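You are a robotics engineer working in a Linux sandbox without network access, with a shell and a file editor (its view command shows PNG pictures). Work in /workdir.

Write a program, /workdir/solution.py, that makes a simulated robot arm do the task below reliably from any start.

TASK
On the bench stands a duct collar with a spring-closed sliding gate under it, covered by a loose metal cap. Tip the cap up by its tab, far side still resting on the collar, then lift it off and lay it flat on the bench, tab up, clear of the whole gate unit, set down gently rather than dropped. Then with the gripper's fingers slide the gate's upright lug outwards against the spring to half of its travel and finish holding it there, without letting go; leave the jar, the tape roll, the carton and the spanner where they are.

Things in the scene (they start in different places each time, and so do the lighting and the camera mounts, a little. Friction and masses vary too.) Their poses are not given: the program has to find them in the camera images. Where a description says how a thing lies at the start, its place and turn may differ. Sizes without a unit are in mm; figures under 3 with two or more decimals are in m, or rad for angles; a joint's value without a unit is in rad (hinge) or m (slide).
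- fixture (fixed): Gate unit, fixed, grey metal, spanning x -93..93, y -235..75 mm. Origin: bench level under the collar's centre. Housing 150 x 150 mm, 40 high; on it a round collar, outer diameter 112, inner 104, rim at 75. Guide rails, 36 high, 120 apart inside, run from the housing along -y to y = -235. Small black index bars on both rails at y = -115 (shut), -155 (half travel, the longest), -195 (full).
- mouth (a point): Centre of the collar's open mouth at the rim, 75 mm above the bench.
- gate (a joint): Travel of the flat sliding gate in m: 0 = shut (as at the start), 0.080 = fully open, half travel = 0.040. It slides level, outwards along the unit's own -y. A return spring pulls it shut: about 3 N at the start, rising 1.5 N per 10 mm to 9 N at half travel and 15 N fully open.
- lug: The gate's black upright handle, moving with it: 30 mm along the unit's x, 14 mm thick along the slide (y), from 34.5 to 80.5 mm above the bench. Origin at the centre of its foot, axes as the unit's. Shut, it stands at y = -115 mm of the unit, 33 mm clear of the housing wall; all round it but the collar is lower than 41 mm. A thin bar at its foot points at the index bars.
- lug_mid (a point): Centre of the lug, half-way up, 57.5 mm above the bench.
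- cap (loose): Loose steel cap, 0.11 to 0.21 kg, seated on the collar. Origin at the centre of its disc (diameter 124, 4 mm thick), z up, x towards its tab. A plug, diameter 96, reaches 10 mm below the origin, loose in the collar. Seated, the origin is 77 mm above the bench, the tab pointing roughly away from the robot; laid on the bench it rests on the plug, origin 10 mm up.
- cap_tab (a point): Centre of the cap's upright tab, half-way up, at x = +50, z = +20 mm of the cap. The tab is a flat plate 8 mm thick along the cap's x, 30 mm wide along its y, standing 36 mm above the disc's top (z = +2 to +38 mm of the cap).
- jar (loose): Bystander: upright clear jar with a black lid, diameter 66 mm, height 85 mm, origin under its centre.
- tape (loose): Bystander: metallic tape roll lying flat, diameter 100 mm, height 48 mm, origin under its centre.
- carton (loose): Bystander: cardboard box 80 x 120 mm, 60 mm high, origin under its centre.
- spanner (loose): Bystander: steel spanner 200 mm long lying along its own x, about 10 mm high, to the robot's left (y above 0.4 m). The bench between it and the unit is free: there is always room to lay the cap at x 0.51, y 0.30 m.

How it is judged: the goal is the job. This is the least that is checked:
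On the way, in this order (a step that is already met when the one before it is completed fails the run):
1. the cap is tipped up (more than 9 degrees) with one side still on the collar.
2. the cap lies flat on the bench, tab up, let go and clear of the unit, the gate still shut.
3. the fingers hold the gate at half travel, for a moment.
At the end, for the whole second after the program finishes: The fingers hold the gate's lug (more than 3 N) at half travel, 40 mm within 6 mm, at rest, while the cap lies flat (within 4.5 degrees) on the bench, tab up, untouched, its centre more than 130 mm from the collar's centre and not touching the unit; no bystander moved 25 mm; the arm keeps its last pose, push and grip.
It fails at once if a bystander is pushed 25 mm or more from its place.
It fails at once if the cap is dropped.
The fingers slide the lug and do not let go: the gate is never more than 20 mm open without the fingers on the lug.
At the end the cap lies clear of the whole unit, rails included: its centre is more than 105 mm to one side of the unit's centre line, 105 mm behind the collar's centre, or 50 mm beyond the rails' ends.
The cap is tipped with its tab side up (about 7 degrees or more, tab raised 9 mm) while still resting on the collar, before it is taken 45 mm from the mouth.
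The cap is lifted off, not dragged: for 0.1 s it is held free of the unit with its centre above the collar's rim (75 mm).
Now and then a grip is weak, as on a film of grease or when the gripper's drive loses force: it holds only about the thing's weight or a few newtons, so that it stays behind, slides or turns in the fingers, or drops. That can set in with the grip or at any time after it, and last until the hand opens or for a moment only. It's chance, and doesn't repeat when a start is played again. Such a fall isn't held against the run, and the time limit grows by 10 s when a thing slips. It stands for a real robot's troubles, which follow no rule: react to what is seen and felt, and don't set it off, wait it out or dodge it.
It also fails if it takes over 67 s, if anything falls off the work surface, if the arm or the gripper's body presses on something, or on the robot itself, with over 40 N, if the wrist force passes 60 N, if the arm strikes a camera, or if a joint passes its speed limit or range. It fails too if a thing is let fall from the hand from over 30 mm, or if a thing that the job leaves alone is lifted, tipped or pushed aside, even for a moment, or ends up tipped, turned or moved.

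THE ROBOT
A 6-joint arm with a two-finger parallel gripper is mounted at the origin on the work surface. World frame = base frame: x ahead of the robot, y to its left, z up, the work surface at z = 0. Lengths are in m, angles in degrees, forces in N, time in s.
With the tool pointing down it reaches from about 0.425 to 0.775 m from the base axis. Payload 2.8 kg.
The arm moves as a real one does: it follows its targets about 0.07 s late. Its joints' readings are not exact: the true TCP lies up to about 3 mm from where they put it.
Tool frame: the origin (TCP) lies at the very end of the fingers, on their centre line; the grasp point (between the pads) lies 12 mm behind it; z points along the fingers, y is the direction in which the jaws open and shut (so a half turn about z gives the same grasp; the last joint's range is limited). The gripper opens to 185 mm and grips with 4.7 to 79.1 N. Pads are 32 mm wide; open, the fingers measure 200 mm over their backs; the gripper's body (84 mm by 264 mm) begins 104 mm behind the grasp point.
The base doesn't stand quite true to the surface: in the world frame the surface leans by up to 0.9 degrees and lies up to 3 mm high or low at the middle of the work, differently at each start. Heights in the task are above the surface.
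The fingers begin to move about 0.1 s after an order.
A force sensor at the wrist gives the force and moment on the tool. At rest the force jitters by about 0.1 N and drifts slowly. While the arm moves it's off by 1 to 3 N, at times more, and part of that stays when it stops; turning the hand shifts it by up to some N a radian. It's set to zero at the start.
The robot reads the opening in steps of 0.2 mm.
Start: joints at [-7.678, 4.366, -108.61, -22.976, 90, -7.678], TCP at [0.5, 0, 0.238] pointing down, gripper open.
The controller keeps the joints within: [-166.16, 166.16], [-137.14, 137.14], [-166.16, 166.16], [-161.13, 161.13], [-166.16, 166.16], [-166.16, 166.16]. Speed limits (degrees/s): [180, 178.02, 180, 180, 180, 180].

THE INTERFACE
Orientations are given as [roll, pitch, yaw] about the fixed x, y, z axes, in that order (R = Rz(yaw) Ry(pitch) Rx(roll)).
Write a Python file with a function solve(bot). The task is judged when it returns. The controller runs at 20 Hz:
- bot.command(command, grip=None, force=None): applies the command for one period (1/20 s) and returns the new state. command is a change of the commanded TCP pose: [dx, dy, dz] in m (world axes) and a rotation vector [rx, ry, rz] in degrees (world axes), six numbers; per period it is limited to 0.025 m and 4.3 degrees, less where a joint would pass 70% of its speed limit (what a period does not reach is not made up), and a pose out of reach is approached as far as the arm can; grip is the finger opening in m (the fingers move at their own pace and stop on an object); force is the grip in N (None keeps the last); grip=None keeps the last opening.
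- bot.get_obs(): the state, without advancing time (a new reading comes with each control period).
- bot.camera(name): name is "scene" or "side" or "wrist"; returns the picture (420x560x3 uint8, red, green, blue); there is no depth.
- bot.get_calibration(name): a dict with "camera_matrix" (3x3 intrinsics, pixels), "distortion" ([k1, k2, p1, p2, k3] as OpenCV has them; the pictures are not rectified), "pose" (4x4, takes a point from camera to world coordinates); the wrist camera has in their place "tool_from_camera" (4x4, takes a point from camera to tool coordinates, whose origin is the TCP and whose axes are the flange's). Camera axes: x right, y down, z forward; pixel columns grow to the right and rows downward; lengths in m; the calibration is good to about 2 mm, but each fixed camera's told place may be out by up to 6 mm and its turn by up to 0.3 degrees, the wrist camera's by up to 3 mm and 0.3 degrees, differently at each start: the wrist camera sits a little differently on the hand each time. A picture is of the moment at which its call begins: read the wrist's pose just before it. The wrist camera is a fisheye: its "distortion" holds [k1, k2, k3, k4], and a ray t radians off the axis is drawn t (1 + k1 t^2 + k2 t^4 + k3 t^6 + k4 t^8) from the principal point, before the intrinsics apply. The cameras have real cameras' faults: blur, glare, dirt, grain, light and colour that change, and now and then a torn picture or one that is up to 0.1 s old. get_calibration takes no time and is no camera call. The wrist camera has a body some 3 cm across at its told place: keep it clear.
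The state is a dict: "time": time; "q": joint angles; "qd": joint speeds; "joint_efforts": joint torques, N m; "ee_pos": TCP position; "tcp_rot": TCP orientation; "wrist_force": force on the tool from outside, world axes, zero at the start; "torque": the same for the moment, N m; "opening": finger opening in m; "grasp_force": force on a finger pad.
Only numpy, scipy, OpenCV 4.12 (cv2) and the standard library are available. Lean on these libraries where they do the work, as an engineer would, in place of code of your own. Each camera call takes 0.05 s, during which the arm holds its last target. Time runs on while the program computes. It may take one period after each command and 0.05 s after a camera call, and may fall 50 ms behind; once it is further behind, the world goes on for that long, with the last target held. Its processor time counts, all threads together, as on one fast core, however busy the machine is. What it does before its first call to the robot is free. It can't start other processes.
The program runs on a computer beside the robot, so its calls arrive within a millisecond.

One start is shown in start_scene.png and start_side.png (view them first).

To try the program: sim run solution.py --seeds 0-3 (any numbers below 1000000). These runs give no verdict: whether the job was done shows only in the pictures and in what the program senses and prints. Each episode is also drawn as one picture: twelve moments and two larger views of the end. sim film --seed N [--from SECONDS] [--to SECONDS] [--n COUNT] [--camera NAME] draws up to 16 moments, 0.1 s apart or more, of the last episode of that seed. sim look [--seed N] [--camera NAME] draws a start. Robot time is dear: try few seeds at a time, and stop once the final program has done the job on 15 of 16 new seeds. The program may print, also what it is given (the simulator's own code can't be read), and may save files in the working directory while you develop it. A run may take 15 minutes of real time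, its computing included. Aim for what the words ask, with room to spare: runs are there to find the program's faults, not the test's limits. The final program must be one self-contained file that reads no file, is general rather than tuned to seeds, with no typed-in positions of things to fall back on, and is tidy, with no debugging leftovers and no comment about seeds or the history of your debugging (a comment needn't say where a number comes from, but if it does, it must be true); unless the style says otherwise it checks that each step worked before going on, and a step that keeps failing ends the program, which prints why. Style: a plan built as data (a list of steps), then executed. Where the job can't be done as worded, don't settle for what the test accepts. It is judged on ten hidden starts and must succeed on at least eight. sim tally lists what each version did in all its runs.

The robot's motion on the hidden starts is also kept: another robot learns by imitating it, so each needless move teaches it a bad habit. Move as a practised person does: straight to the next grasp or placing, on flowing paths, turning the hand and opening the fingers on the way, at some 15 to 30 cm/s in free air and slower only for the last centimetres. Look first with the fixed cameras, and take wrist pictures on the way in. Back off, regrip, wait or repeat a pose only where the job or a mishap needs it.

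```bash
cd /workdir; ls -la; sim --help; nproc; python3 -V
```

View /workdir/start_scene.png

View /workdir/start_side.png

```text
total 560
drwxr-xr-x  3 agent agent   4096 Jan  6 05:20 .
drwxr-xr-x 23 root  root    4096 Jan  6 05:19 ..
drwxr-xr-x  2 agent agent   4096 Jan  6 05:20 pics
-rw-r--r--  1 agent agent 287502 Jan  1  1970 start_scene.png
-rw-r--r--  1 agent agent 266730 Jan  1  1970 start_side.png
usage: sim [-h] {run,look,film,tally} ...

positional arguments:
  {run,look,film,tally}

options:
  -h, --help            show this help message and exit
4
Python 3.13.15
```

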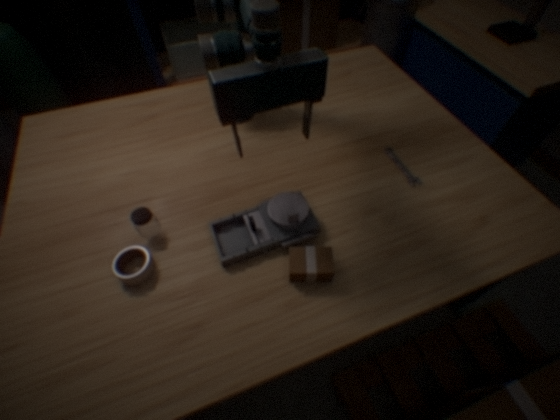

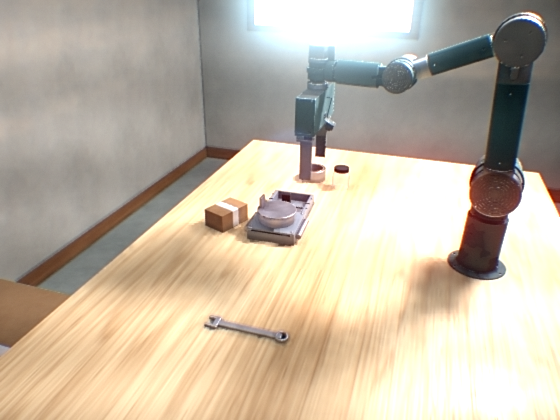

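```bash
cd /workdir; for c in run look film tally; do sim $c --help; done; ls pics; sim look --seed 1 --camera wrist; sim look --seed 1; sim tally
```

```text
usage: sim run [-h] [--seeds SEEDS] [--film] program

positional arguments:
  program

options:
  -h, --help     show this help message and exit
  --seeds SEEDS
  --film
usage: sim look [-h] [--seed SEED] [--camera CAMERA]

options:
  -h, --help       show this help message and exit
  --seed SEED
  --camera CAMERA
usage: sim film [-h] [--seed SEED] [--from START] [--to STOP] [--n N]
                [--camera CAMERA]

options:
  -h, --help       show this help message and exit
  --seed SEED
  --from START
  --to STOP
  --n N
  --camera CAMERA
usage: sim tally [-h] [program]

positional arguments:
  program

options:
  -h, --help  show this help message and exit
picture: /workdir/pics/look_1.png
picture: /workdir/pics/look_2.png
no runs yet
```

View /workdir/pics/look_1.png

View /workdir/pics/look_2.png

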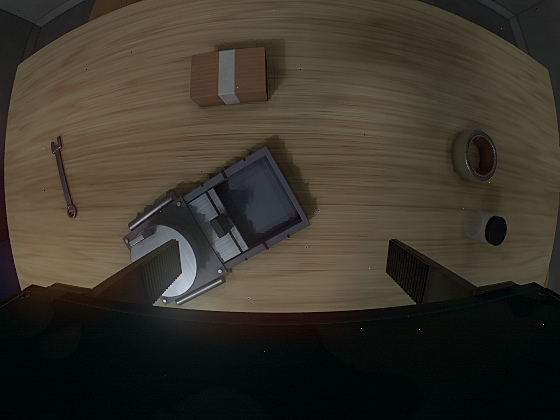

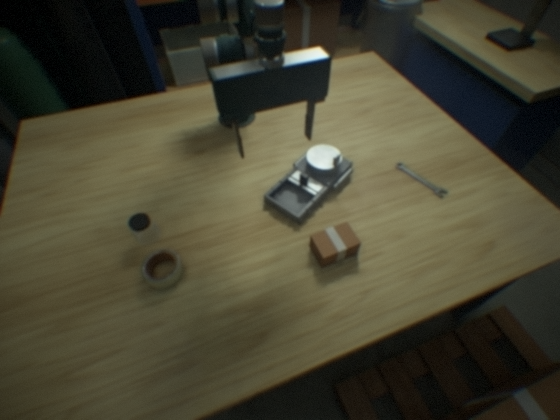

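View /workdir/pics/m_scene.png

View /workdir/pics/m_side.png

View /workdir/pics/m_wrist.png

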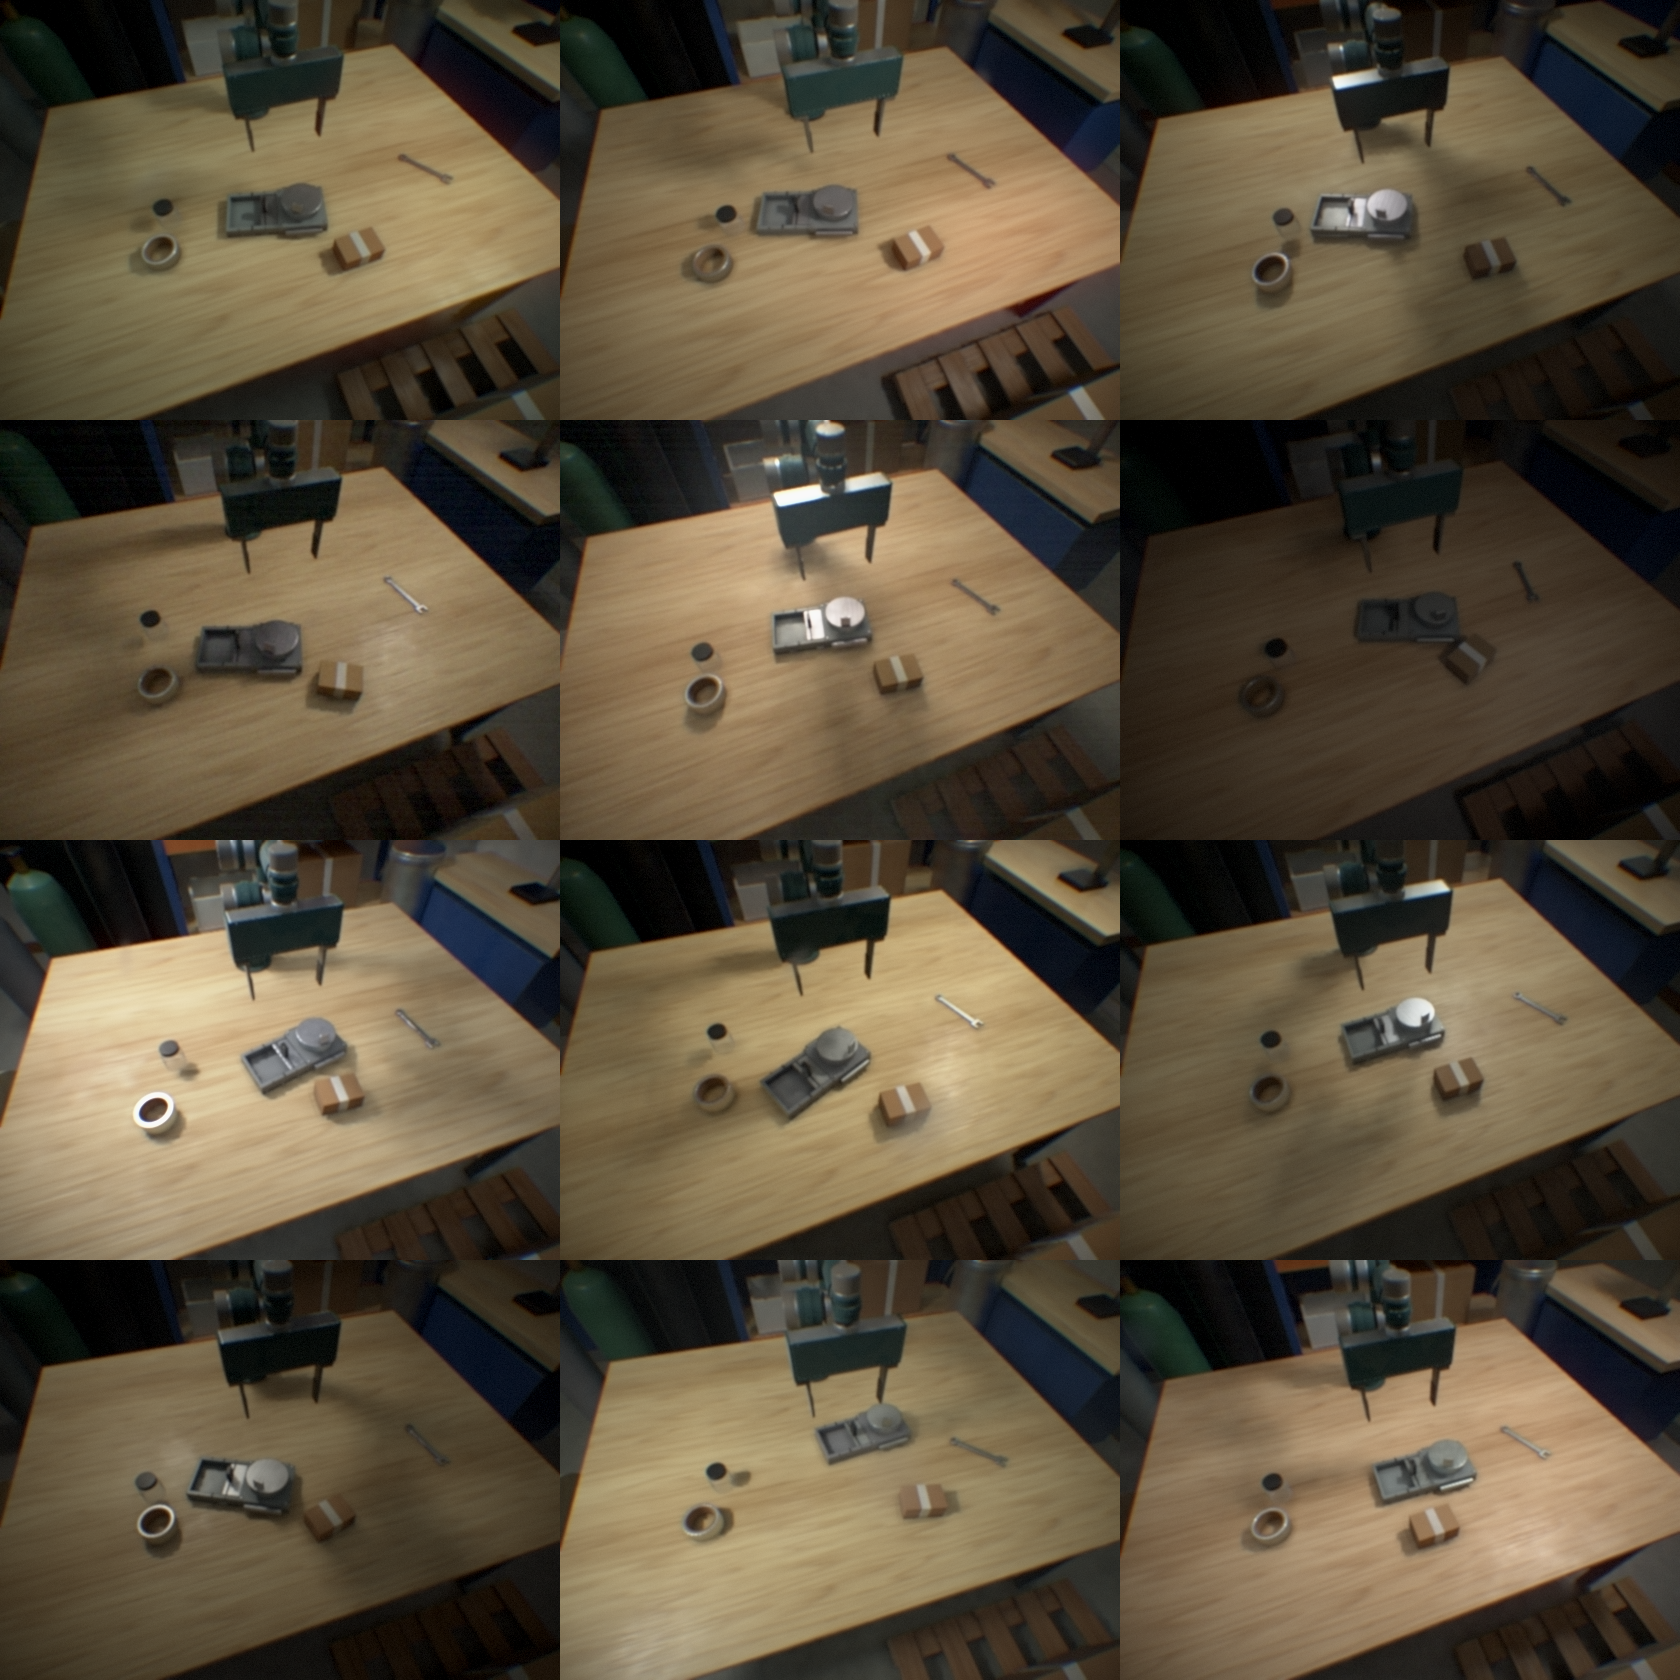

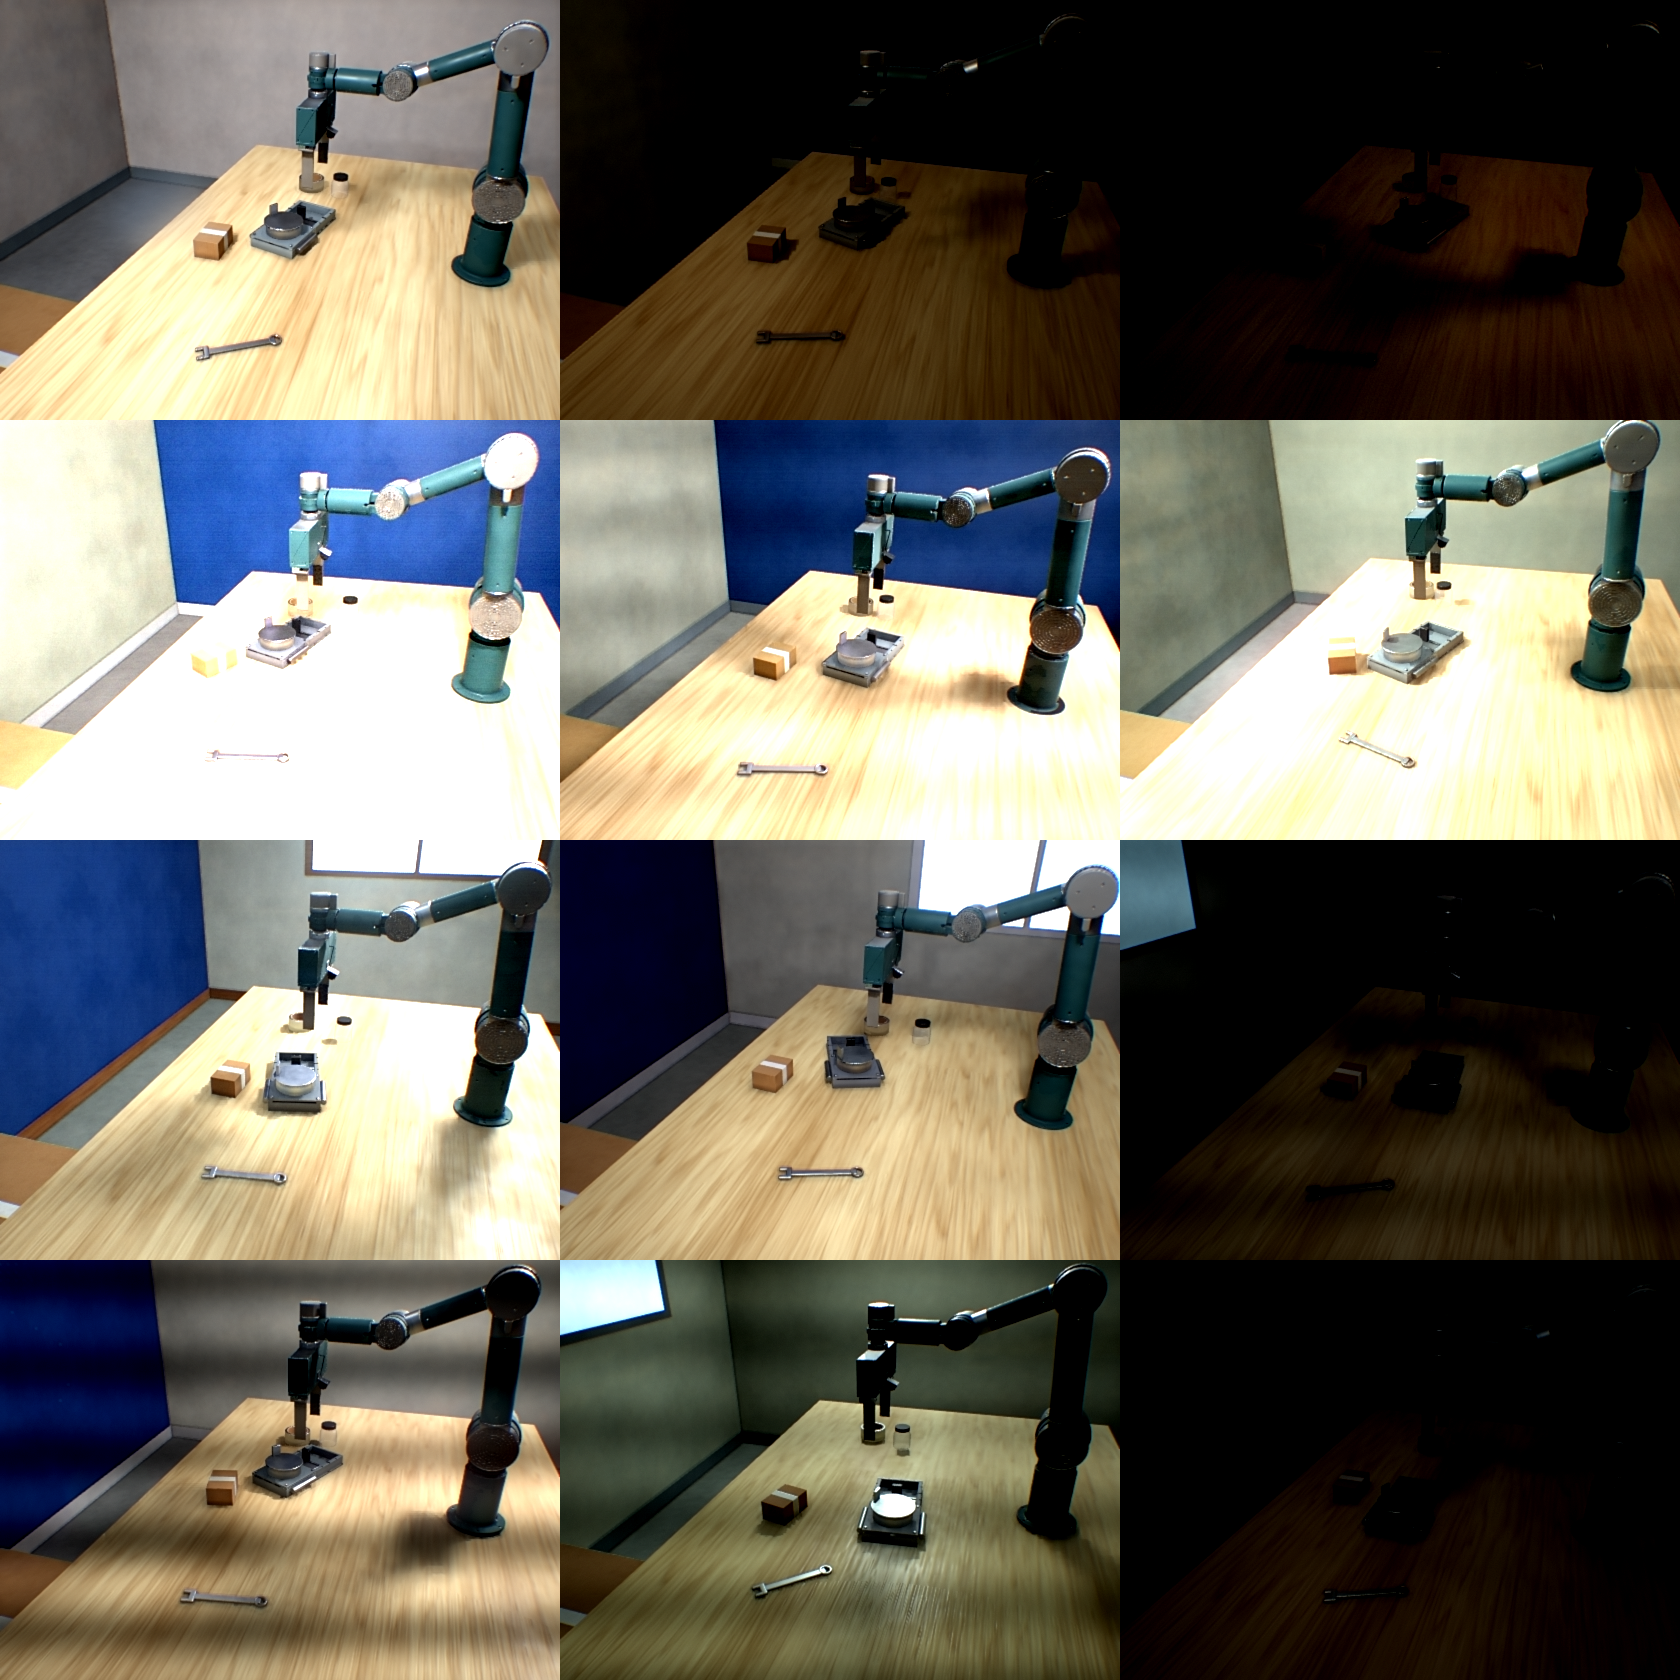

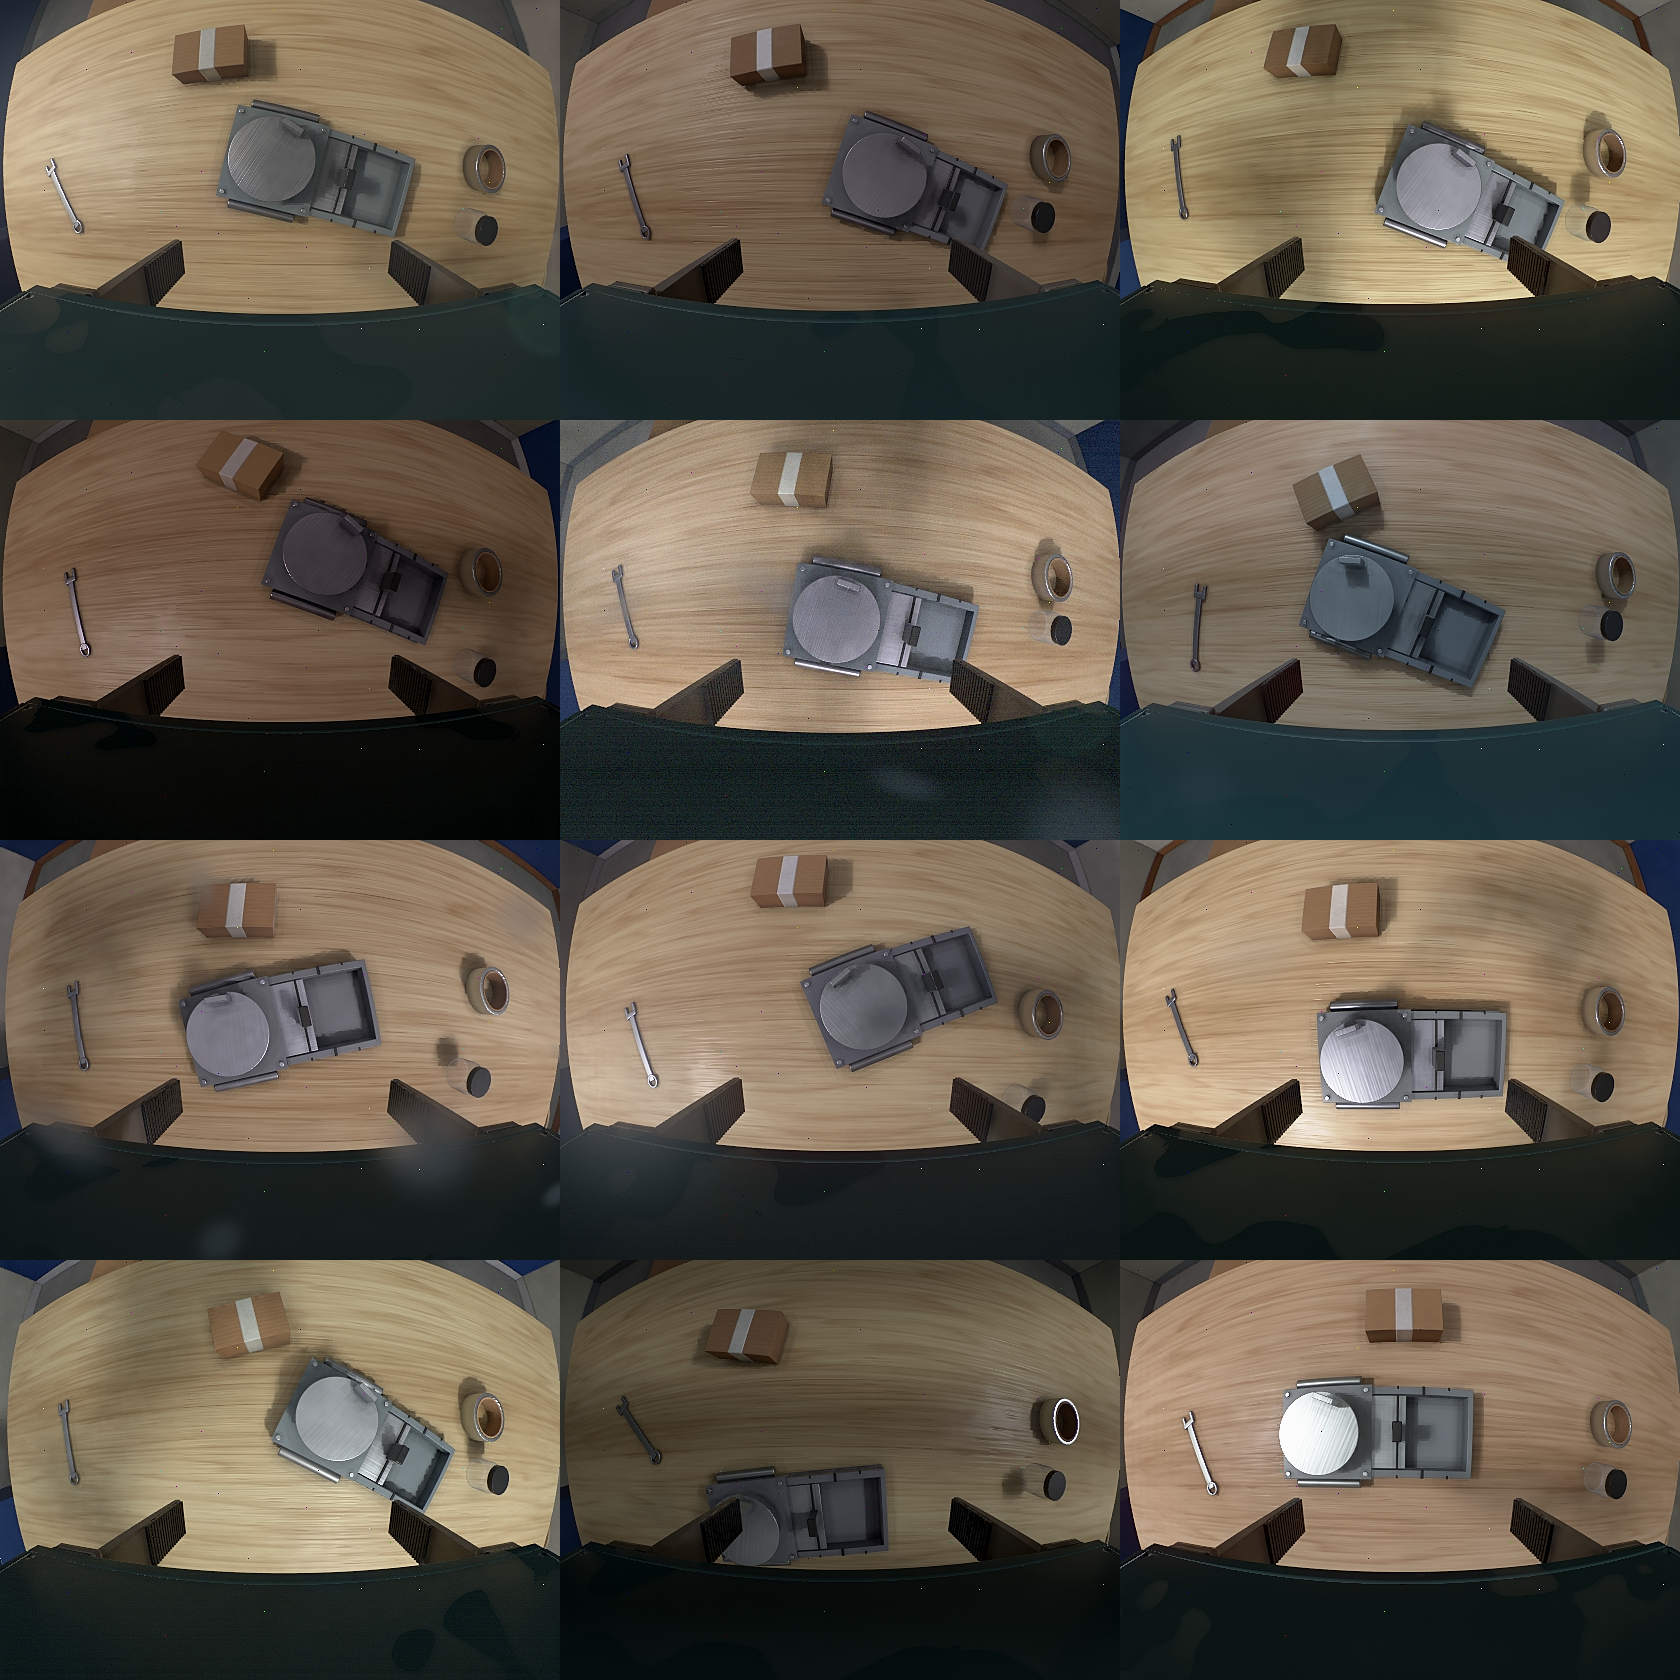

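```bash
cd /workdir; python3 -c "
import cv2,numpy as np
o=[]
for s,(x,y) in {2:(200,80),6:(205,115),10:(175,140),13:(140,90)}.items():
    im=cv2.imread(f'data/look_{s}_wrist.png')[y:y+170,x:x+240]
    o.append(cv2.resize(im,None,fx=4,fy=4,interpolation=cv2.INTER_CUBIC))
cv2.imwrite('pics/z.png',np.vstack([np.hstack(o[:2]),np.hstack(o[2:])]))
"
```

View /workdir/pics/z.png

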